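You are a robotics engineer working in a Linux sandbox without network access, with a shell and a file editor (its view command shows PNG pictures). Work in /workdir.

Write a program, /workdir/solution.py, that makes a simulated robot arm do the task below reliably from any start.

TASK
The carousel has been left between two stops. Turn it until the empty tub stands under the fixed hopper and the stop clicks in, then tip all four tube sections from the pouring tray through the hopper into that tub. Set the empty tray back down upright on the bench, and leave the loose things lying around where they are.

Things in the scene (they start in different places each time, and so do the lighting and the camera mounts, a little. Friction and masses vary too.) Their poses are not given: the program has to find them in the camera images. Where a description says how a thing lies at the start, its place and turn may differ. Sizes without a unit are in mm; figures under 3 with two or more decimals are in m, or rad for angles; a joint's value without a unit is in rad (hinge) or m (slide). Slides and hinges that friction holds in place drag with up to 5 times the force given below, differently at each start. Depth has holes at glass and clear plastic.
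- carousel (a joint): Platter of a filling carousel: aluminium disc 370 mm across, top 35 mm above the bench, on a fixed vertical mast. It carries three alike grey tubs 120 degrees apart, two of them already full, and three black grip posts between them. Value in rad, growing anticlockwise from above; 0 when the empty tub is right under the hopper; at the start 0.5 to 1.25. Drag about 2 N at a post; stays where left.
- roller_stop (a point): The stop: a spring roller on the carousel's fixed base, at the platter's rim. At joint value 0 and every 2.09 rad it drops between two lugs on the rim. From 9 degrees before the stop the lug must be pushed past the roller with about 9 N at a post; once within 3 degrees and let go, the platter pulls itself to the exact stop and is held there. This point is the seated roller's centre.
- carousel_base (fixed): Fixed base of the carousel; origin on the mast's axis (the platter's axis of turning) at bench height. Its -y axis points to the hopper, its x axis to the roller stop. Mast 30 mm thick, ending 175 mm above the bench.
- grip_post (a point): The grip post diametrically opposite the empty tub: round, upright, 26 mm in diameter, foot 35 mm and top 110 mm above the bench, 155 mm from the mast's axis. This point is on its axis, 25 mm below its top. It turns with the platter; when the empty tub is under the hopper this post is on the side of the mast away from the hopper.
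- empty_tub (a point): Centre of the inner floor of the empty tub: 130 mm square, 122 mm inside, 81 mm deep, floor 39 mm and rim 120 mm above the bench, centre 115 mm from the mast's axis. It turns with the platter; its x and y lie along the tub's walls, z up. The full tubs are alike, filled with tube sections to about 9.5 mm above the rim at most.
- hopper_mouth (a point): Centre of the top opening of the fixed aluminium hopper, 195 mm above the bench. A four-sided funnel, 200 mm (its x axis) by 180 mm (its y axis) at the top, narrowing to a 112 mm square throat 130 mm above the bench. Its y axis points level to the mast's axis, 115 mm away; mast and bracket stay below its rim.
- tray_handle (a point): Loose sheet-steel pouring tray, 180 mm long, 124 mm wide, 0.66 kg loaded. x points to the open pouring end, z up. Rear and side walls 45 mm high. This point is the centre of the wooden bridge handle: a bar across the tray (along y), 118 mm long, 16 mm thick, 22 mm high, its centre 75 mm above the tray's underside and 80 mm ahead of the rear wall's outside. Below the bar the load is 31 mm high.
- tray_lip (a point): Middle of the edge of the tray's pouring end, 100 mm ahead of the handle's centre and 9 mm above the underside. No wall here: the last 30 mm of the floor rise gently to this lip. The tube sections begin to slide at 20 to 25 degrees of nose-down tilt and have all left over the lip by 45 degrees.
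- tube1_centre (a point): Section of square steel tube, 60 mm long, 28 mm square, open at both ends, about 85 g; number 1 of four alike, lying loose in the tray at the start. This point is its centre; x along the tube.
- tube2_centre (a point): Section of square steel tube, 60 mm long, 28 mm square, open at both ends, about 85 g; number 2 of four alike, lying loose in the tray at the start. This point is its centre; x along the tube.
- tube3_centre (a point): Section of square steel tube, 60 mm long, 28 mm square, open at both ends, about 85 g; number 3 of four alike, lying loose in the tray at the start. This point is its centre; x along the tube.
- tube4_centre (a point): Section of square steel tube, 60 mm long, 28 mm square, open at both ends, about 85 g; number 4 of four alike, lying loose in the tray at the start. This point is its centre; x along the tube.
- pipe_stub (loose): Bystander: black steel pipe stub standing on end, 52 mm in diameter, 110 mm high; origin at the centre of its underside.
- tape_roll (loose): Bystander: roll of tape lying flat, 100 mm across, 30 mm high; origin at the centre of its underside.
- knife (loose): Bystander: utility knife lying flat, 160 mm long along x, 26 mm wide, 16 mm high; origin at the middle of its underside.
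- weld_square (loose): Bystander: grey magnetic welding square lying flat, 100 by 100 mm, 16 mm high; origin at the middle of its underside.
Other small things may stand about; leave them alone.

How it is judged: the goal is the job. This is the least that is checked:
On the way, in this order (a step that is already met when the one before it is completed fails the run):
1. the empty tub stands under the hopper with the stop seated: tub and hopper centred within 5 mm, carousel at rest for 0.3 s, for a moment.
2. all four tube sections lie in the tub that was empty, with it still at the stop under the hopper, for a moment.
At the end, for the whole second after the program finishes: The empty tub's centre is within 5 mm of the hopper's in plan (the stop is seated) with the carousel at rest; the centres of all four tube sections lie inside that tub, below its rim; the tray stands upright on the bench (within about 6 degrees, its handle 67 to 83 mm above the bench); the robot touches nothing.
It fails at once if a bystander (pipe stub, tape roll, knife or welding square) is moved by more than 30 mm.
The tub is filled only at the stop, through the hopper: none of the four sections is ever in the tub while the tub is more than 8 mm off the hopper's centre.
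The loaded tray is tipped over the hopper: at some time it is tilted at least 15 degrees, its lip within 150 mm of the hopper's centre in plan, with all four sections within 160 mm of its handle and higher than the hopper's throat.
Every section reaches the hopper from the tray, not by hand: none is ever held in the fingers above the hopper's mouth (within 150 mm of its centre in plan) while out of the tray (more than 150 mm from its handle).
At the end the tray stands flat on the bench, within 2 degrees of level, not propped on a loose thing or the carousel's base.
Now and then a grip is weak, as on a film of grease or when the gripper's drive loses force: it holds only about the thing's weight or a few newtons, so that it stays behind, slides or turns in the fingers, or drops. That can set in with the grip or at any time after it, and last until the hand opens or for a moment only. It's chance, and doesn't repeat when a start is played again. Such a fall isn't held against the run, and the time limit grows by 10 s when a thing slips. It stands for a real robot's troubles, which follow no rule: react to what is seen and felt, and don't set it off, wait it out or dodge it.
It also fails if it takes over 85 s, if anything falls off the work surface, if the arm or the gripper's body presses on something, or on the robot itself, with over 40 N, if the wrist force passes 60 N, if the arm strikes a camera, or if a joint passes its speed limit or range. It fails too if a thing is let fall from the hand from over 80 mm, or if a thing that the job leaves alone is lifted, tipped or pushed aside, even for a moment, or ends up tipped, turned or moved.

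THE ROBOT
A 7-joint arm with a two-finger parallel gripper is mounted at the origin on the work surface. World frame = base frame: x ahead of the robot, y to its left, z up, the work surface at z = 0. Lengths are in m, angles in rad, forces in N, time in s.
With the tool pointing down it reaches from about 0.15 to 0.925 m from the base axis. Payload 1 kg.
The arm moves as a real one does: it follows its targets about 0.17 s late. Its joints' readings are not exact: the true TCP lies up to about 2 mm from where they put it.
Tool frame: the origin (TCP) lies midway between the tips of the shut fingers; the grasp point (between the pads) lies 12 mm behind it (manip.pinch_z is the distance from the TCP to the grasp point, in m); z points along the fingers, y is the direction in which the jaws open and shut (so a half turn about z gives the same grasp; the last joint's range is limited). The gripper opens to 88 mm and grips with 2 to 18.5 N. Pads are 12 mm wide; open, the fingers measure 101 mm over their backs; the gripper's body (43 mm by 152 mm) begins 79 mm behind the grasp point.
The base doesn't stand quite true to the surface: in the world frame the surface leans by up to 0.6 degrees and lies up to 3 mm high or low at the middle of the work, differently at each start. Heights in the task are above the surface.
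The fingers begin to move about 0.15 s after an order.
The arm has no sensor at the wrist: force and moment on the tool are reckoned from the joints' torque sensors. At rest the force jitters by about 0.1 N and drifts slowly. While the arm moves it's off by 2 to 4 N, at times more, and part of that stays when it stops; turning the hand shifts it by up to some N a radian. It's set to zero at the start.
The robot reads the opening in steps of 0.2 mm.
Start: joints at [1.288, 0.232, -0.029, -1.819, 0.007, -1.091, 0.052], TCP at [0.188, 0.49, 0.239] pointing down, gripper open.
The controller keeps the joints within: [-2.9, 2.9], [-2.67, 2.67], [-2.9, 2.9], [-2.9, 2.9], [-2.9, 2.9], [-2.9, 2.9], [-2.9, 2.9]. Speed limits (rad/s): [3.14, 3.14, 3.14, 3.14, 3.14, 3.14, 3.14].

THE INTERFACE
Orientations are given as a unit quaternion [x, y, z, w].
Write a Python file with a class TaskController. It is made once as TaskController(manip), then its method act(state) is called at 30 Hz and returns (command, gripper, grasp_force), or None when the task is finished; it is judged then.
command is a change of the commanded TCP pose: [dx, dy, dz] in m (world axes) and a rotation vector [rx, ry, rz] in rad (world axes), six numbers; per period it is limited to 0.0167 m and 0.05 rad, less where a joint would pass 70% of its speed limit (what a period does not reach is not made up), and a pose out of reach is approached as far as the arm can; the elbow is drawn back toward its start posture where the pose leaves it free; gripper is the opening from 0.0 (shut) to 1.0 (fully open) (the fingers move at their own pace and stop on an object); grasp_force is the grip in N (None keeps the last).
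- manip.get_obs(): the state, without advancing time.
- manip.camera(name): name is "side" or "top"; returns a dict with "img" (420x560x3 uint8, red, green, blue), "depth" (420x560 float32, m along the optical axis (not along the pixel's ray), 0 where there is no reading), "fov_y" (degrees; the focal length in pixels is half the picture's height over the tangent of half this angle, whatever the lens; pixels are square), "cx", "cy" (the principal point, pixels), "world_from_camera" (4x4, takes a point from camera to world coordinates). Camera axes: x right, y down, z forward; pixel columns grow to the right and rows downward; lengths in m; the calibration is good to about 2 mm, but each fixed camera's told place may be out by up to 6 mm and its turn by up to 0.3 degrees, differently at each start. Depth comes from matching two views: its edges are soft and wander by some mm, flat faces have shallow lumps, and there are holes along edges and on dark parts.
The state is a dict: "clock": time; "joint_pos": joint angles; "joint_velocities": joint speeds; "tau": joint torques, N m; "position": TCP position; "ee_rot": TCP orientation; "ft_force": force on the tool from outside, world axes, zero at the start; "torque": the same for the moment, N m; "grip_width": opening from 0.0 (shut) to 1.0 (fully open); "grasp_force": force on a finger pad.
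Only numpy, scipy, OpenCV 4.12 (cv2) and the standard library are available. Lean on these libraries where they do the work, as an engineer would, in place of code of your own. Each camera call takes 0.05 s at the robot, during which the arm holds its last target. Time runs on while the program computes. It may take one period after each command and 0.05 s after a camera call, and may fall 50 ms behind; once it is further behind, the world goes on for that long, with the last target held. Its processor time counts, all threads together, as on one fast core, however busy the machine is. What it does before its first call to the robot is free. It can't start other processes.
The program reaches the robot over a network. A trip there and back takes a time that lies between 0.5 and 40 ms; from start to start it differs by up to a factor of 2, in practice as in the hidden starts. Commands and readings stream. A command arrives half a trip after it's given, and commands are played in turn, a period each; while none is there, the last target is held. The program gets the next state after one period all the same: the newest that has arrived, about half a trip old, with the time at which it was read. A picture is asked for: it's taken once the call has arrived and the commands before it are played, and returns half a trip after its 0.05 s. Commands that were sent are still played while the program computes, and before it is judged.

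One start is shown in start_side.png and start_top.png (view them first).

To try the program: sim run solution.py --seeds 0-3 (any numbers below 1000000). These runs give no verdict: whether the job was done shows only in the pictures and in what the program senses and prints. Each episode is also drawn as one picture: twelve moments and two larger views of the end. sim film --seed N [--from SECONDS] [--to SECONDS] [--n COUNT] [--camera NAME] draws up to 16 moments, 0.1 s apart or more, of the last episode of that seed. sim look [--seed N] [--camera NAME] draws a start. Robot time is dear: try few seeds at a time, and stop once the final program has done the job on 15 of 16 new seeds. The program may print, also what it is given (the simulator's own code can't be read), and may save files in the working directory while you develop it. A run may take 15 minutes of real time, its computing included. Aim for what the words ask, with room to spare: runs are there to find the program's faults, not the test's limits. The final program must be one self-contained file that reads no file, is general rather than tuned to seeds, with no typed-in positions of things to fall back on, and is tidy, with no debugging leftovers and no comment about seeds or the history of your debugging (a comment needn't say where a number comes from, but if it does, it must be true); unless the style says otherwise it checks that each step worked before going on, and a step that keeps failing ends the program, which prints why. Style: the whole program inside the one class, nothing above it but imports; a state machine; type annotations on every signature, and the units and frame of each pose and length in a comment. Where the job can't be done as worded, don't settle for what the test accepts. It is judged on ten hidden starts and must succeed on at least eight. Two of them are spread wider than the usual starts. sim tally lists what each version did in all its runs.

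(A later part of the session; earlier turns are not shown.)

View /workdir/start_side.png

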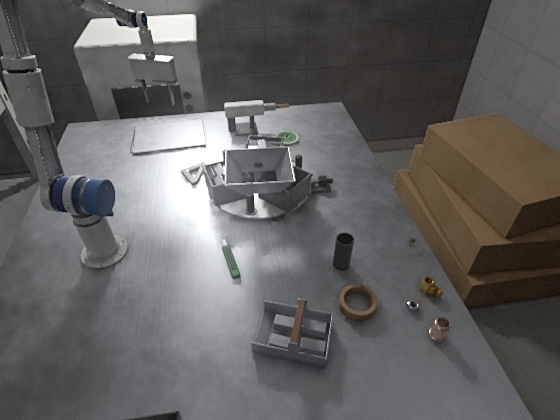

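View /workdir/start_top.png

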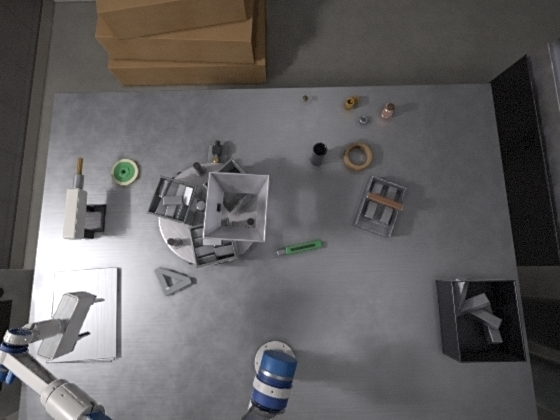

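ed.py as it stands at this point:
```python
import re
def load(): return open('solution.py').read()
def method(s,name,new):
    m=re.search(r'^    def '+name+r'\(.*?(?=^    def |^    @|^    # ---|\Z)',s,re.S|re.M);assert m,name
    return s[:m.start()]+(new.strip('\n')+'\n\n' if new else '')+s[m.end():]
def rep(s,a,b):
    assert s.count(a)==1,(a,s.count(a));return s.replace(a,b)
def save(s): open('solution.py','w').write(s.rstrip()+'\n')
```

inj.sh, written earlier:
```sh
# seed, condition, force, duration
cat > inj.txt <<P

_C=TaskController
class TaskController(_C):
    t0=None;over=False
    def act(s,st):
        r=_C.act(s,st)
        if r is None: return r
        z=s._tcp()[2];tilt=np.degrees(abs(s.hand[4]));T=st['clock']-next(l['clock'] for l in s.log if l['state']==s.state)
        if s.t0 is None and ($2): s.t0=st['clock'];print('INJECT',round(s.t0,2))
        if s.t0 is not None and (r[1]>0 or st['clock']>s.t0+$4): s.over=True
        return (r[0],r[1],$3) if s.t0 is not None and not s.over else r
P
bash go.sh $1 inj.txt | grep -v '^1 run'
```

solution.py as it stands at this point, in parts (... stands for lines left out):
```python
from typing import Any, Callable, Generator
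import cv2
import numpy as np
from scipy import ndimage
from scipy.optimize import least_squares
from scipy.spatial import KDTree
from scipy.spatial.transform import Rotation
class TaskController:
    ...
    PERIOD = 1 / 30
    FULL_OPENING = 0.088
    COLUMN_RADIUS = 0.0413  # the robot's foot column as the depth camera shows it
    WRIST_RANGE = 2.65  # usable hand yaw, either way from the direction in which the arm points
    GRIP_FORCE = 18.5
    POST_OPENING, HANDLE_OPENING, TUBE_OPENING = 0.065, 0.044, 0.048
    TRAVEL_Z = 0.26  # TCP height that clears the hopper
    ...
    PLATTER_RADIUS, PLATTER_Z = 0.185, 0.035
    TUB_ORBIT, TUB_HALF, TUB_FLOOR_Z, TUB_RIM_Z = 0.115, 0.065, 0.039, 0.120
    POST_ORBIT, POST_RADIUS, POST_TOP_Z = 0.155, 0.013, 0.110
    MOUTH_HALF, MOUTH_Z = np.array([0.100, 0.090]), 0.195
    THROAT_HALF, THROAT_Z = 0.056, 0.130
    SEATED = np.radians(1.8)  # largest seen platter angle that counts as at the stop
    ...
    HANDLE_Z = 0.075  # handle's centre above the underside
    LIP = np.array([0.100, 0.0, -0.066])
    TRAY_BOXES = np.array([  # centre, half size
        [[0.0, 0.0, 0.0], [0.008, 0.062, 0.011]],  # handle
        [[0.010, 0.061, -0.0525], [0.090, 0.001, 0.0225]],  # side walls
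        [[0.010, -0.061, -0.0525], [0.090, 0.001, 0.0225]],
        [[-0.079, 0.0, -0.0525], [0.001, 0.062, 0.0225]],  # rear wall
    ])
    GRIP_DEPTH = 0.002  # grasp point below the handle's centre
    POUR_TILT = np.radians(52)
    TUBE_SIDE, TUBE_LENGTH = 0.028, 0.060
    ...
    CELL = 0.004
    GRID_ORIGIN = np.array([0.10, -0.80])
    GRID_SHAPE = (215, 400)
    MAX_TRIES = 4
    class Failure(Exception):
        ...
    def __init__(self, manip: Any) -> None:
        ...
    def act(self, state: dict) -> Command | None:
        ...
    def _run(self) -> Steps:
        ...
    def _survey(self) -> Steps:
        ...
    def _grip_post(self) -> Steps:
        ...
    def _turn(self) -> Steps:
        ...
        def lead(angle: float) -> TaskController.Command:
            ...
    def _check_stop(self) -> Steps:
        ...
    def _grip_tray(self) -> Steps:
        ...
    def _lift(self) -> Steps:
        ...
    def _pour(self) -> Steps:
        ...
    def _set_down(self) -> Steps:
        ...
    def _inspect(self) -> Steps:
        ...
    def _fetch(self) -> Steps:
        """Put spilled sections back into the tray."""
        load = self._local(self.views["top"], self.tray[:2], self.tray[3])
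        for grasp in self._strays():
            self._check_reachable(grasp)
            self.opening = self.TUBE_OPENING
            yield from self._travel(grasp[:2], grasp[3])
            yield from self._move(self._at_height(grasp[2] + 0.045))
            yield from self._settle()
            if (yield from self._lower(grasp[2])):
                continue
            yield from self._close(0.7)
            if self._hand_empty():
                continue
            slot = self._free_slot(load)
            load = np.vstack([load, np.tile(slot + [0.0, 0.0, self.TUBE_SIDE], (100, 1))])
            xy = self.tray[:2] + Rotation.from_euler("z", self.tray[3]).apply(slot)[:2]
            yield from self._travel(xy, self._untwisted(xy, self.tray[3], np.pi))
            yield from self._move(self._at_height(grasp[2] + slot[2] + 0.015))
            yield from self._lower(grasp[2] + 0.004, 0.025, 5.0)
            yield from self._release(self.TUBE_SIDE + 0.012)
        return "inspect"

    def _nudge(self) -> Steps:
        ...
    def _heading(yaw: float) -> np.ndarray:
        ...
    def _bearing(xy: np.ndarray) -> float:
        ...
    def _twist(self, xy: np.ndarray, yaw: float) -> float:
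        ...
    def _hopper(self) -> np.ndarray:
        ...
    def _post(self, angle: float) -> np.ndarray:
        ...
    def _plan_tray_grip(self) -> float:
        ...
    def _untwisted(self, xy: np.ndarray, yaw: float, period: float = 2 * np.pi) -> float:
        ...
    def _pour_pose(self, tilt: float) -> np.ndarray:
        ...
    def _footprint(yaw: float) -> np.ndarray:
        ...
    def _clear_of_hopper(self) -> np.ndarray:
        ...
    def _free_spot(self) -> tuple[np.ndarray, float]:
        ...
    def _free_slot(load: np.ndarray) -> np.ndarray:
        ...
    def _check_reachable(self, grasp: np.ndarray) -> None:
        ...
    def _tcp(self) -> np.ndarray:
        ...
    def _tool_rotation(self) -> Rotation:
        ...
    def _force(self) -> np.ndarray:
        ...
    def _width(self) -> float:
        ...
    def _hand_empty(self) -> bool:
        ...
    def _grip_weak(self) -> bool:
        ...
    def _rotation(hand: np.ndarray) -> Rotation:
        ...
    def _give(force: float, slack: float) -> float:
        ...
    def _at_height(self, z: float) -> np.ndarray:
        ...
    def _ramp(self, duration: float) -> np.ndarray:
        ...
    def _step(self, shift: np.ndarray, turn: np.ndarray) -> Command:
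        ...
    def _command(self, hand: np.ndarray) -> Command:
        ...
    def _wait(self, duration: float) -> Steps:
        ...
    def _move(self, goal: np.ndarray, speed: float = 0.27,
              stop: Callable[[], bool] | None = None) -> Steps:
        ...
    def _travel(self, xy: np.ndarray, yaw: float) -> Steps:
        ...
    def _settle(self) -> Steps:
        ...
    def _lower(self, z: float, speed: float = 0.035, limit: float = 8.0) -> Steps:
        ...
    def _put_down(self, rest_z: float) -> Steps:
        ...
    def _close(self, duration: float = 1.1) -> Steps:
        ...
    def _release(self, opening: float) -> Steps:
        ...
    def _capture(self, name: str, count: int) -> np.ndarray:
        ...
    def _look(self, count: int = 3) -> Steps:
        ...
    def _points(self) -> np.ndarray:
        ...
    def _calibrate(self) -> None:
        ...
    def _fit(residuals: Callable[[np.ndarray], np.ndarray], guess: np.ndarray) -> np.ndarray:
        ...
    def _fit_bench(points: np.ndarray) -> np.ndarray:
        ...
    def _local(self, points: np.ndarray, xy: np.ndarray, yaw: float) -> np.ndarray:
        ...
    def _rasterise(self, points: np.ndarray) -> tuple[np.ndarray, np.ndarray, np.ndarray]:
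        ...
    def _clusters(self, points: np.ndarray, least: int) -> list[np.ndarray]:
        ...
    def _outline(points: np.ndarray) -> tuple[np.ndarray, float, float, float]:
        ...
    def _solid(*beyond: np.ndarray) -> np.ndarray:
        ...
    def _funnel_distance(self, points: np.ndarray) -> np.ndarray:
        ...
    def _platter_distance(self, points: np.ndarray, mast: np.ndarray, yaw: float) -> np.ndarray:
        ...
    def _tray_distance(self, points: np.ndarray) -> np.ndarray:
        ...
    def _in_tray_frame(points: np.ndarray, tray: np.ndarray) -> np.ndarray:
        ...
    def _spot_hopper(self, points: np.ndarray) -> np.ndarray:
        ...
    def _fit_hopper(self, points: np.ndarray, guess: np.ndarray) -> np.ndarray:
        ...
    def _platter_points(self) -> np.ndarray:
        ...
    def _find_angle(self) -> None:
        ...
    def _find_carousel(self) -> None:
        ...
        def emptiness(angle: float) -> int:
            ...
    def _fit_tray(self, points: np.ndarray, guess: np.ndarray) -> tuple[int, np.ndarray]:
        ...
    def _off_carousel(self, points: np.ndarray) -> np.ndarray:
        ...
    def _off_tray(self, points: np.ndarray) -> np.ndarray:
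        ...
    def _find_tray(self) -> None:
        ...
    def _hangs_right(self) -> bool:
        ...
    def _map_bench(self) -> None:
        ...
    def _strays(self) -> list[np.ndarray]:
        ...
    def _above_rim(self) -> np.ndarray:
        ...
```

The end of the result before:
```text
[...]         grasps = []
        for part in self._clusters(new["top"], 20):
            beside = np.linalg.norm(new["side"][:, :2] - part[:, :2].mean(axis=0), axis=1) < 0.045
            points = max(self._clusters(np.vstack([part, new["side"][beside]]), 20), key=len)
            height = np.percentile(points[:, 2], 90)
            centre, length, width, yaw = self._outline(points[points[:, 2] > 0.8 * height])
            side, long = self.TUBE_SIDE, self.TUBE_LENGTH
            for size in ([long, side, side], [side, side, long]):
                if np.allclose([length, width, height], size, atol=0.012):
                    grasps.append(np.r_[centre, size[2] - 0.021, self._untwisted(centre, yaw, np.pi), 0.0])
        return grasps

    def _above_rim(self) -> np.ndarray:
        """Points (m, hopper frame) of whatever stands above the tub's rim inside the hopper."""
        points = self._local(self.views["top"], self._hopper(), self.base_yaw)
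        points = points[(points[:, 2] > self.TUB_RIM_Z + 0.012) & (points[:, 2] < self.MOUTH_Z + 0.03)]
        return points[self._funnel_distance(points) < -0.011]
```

```bash
cd /workdir; python3 - <<'E'
from ed import *
s=load()
s=rep(s,'''            yield from self._travel(xy, self._untwisted(xy, self.tray[3], np.pi))
''','''            carry_z = grasp[2] + 0.125  # over the loose things, below the hopper's mouth (m)
            yield from self._move(self._at_height(carry_z))
            yield from self._move(np.r_[xy, carry_z, self._untwisted(xy, self.tray[3], np.pi), 0.0])
''')
save(s)
E
bash inj.sh 28 "s.state=='lift' and T>.7" 2.0 0.15; md5sum solution.py; sim run solution.py --seeds 100-107 | tee fin.log;  sim run solution.py --seeds 108-115 | tee -a fin.log
```

```text
seed 28: ran (59.91 s, 0.64 s of it while the program computed)
  peaks (forces smoothed over 0.04 s; joint_speed as a share of its limit): {'wrist_N': 18.46, 'joint_speed': 0.45}
  printed:
    0.0 survey ang 30.4 | 0.6 grip_post ang 30.4 | 6.2 turn ang 30.4 | 9.1 check_stop ang 30.4 | 15.1 grip_tray ang -0.4 | 19.1 lift ang -0.4 | INJECT 19.85
    The grip gave way while lifting.
    20.4 inspect ang -0.4 | Sections lie on the bench.
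    23.0 fetch ang -0.4 | 32.1 inspect ang -0.4 | 34.9 grip_tray ang -0.3 | 40.9 lift ang -0.3 | 44.1 pour ang -0.3 | 51.1 set_down ang -0.3 | 55.5 inspect ang -0.3 | Done.
    57.9 done ang -0.4 | KEY 98265
seed 28 drawn, picture: /workdir/pics/film_58_28.png
81c629220febfd724a7ff3998721c401  solution.py
seed 100: ran (45.14 s, 0.62 s of it while the program computed)
  peaks (forces smoothed over 0.04 s; joint_speed as a share of its limit): {'wrist_N': 22.23, 'joint_speed': 0.54}
  printed:
    The grip gave way while lifting.
    Done.
seed 101: ran (33.35 s, 0.34 s of it while the program computed)
  peaks (forces smoothed over 0.04 s; joint_speed as a share of its limit): {'wrist_N': 19.55, 'joint_speed': 0.54}
  printed:
    Done.
seed 102: ran (34.79 s, 0.24 s of it while the program computed)
  peaks (forces smoothed over 0.04 s; joint_speed as a share of its limit): {'wrist_N': 22.76, 'joint_speed': 0.54}
  printed:
    Done.
seed 103: ran (35.89 s, 0.28 s of it while the program computed)
  peaks (forces smoothed over 0.04 s; joint_speed as a share of its limit): {'wrist_N': 14.95, 'joint_speed': 0.46}
  printed:
    Done.
seed 104: ran (45.4 s, 0.41 s of it while the program computed)
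  peaks (forces smoothed over 0.04 s; joint_speed as a share of its limit): {'wrist_N': 25.44, 'joint_speed': 0.55}
  printed:
    The grip gave way while lifting.
    Done.
seed 105: ran (34.28 s, 0.29 s of it while the program computed)
  peaks (forces smoothed over 0.04 s; joint_speed as a share of its limit): {'wrist_N': 24.55, 'joint_speed': 0.55}
  printed:
    Done.
seed 106: ran (36.27 s, 0.18 s of it while the program computed)
  peaks (forces smoothed over 0.04 s; joint_speed as a share of its limit): {'wrist_N': 17.55, 'joint_speed': 0.51}
  printed:
    Done.
seed 107: ran (36.16 s, 0.4 s of it while the program computed)
  peaks (forces smoothed over 0.04 s; joint_speed as a share of its limit): {'wrist_N': 14.98, 'joint_speed': 0.4}
  printed:
    Done.
seed 100 drawn, picture: /workdir/pics/film_66_100.png
seed 101 drawn, picture: /workdir/pics/film_66_101.png
seed 102 drawn, picture: /workdir/pics/film_66_102.png
seed 103 drawn, picture: /workdir/pics/film_66_103.png
seed 104 drawn, picture: /workdir/pics/film_66_104.png
seed 105 drawn, picture: /workdir/pics/film_66_105.png
seed 106 drawn, picture: /workdir/pics/film_66_106.png
seed 107 drawn, picture: /workdir/pics/film_66_107.png
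8 run
seed 108: ran (37.93 s, 0.41 s of it while the program computed)
  peaks (forces smoothed over 0.04 s; joint_speed as a share of its limit): {'wrist_N': 21.85, 'joint_speed': 0.55}
  printed:
    Done.
seed 109: ran (35.64 s, 0.25 s of it while the program computed)
  peaks (forces smoothed over 0.04 s; joint_speed as a share of its limit): {'wrist_N': 24.64, 'joint_speed': 0.54}
  printed:
    Done.
seed 110: ran (37.86 s, 0.42 s of it while the program computed)
  peaks (forces smoothed over 0.04 s; joint_speed as a share of its limit): {'wrist_N': 19.3, 'joint_speed': 0.53}
  printed:
    Done.
seed 111: ran (37.4 s, 0.33 s of it while the program computed)
  peaks (forces smoothed over 0.04 s; joint_speed as a share of its limit): {'wrist_N': 19.4, 'joint_speed': 0.56}
  printed:
    Done.
seed 112: ran (33.32 s, 0.34 s of it while the program computed)
  peaks (forces smoothed over 0.04 s; joint_speed as a share of its limit): {'wrist_N': 21.58, 'joint_speed': 0.48}
  printed:
    Done.
seed 113: ran (35.36 s, 0.37 s of it while the program computed)
  peaks (forces smoothed over 0.04 s; joint_speed as a share of its limit): {'wrist_N': 18.28, 'joint_speed': 0.44}
  printed:
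    Done.
seed 114: ran (38.49 s, 0.47 s of it while the program computed)
  peaks (forces smoothed over 0.04 s; joint_speed as a share of its limit): {'wrist_N': 19.36, 'joint_speed': 0.55}
  printed:
    Done.
seed 115: ran (40.03 s, 0.57 s of it while the program computed)
  peaks (forces smoothed over 0.04 s; joint_speed as a share of its limit): {'wrist_N': 22.69, 'joint_speed': 0.55}
  printed:
    Done.
seed 108 drawn, picture: /workdir/pics/film_74_108.png
seed 109 drawn, picture: /workdir/pics/film_74_109.png
seed 110 drawn, picture: /workdir/pics/film_74_110.png
seed 111 drawn, picture: /workdir/pics/film_74_111.png
seed 112 drawn, picture: /workdir/pics/film_74_112.png
seed 113 drawn, picture: /workdir/pics/film_74_113.png
seed 114 drawn, picture: /workdir/pics/film_74_114.png
seed 115 drawn, picture: /workdir/pics/film_74_115.png
8 run
```

```bash
cd /workdir; python3 - <<'E'
import cv2,numpy as np,glob
A=[];B=[]
for i in range(100,116):
    f=cv2.imread(glob.glob(f'pics/film_*_{i}.png')[0]);g=lambda a:(255*(a/255)**.75).astype(np.uint8)
    t=cv2.resize(g(f[675+140:675+310,190:430]),None,fx=2.1,fy=2.1,interpolation=cv2.INTER_CUBIC);cv2.putText(t,str(i),(5,20),0,.7,(0,255,255),2);A.append(t)
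    a,b=[cv2.cvtColor(x,cv2.COLOR_BGR2GRAY) for x in(f[:225,:300],f[450:675,900:])]
    d=cv2.resize(np.dstack([b,b,a])[40:,70:280],None,fx=2.3,fy=2.3,interpolation=cv2.INTER_CUBIC);cv2.putText(d,str(i),(5,20),0,.7,(0,255,255),2);B.append(d)
for n,X in(('v.png',A),('w.png',B)): cv2.imwrite(n,np.vstack([np.hstack(X[k:k+4]) for k in range(0,16,4)]))
E
sim tally | tail -8
```

View /workdir/v.png

View /workdir/w.png

```text
version 10, dev.py: 1 runs, on seeds 26; peak wrist force 16 N, highest fall 102 mm, largest shift of a thing to be left alone 0 mm
version 11, dev.py: 1 runs, on seeds 27; peak wrist force 24 N, highest fall 104 mm, largest shift of a thing to be left alone 0 mm
version 12, dev.py: 1 runs, on seeds 28; peak wrist force 18 N, highest fall 109 mm, largest shift of a thing to be left alone 0 mm
version 13, dev.py: 1 runs, on seeds 29; peak wrist force 18 N, highest fall 84 mm, largest shift of a thing to be left alone 0 mm
version 14, dev.py: 1 runs, on seeds 26; peak wrist force 16 N, highest fall 100 mm, largest shift of a thing to be left alone 0 mm
version 15, dev.py: 1 runs, on seeds 25; peak wrist force 24 N, highest fall 132 mm, largest shift of a thing to be left alone 0 mm
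version 16, dev.py: 1 runs, on seeds 28; peak wrist force 18 N, highest fall 106 mm, largest shift of a thing to be left alone 0 mm
version 17, solution.py as it stands: 16 runs, on seeds 100-115; peak wrist force 25 N, highest fall 103 mm, largest shift of a thing to be left alone 0 mm
```

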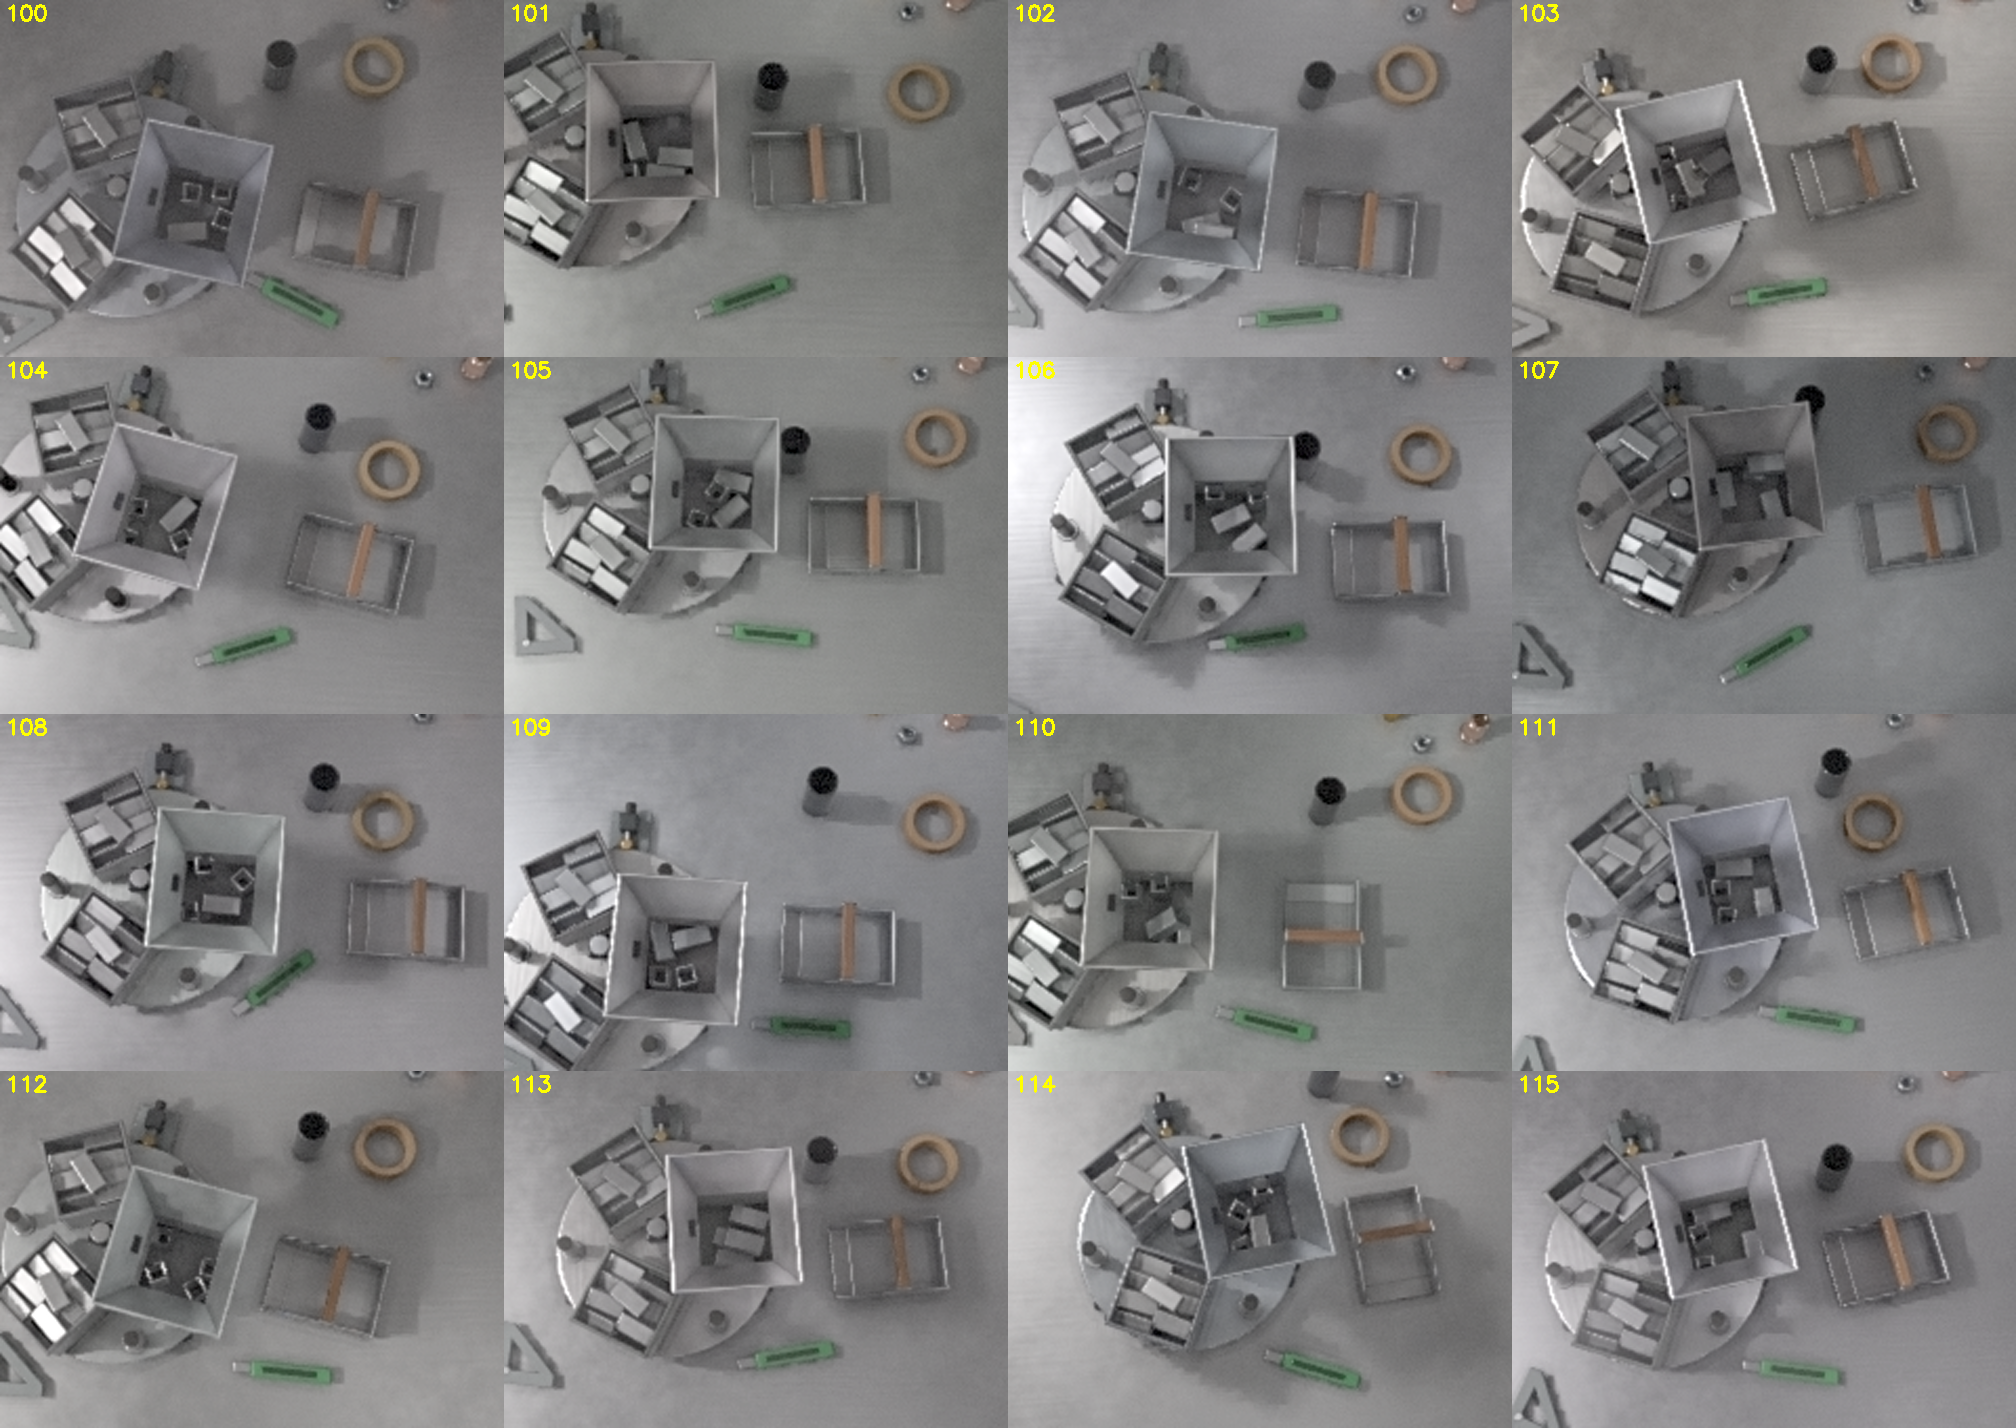

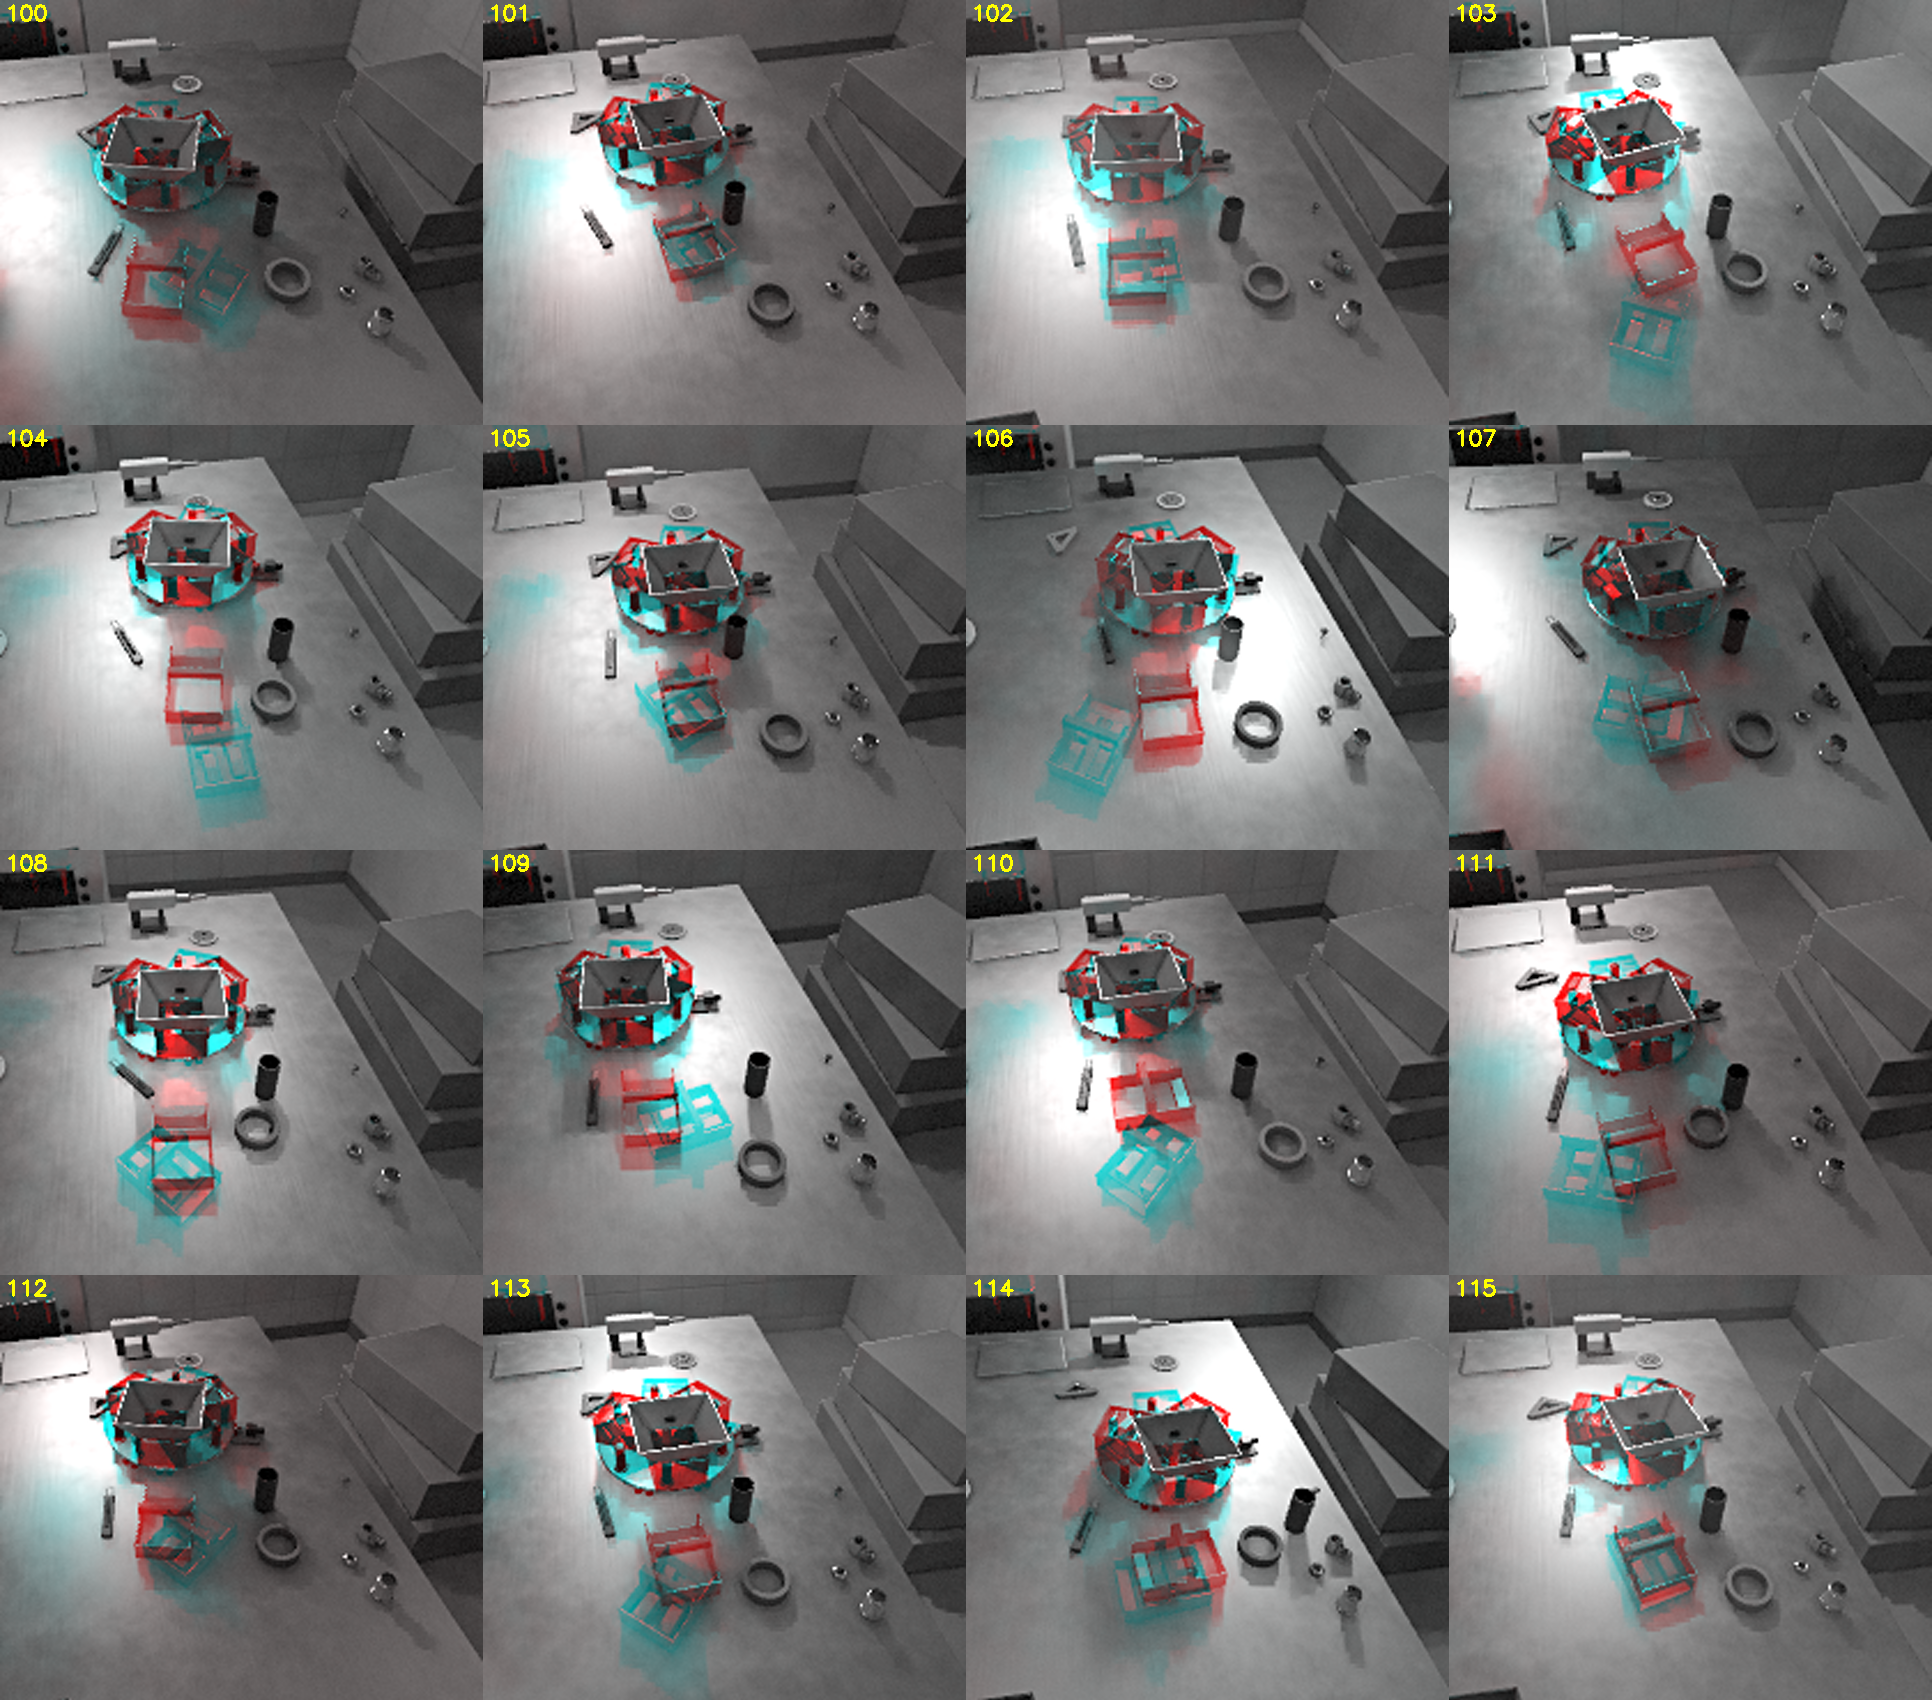

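```bash
cd /workdir; sim tally; md5sum solution.py; grep -n -i "dbg\|seed\|open(" solution.py
```

```text
versions 1-5: 47 runs
version 6, dev.py: 1 runs, on seeds 23; peak wrist force 17 N, highest fall 169 mm, largest shift of a thing to be left alone 0 mm
version 7, dev.py: 1 runs, on seeds 24; peak wrist force 26 N, highest fall 101 mm, largest shift of a thing to be left alone 26 mm
version 8, dev.py: 1 runs, on seeds 22; peak wrist force 17 N, highest fall 157 mm, largest shift of a thing to be left alone 0 mm
version 9, dev.py: 1 runs, on seeds 25; peak wrist force 50 N, highest fall 151 mm, largest shift of a thing to be left alone 0 mm
version 10, dev.py: 1 runs, on seeds 26; peak wrist force 16 N, highest fall 102 mm, largest shift of a thing to be left alone 0 mm
version 11, dev.py: 1 runs, on seeds 27; peak wrist force 24 N, highest fall 104 mm, largest shift of a thing to be left alone 0 mm
version 12, dev.py: 1 runs, on seeds 28; peak wrist force 18 N, highest fall 109 mm, largest shift of a thing to be left alone 0 mm
version 13, dev.py: 1 runs, on seeds 29; peak wrist force 18 N, highest fall 84 mm, largest shift of a thing to be left alone 0 mm
version 14, dev.py: 1 runs, on seeds 26; peak wrist force 16 N, highest fall 100 mm, largest shift of a thing to be left alone 0 mm
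version 15, dev.py: 1 runs, on seeds 25; peak wrist force 24 N, highest fall 132 mm, largest shift of a thing to be left alone 0 mm
version 16, dev.py: 1 runs, on seeds 28; peak wrist force 18 N, highest fall 106 mm, largest shift of a thing to be left alone 0 mm
version 17, solution.py as it stands: 16 runs, on seeds 100-115; peak wrist force 25 N, highest fall 103 mm, largest shift of a thing to be left alone 0 mm
81c629220febfd724a7ff3998721c401  solution.py
```

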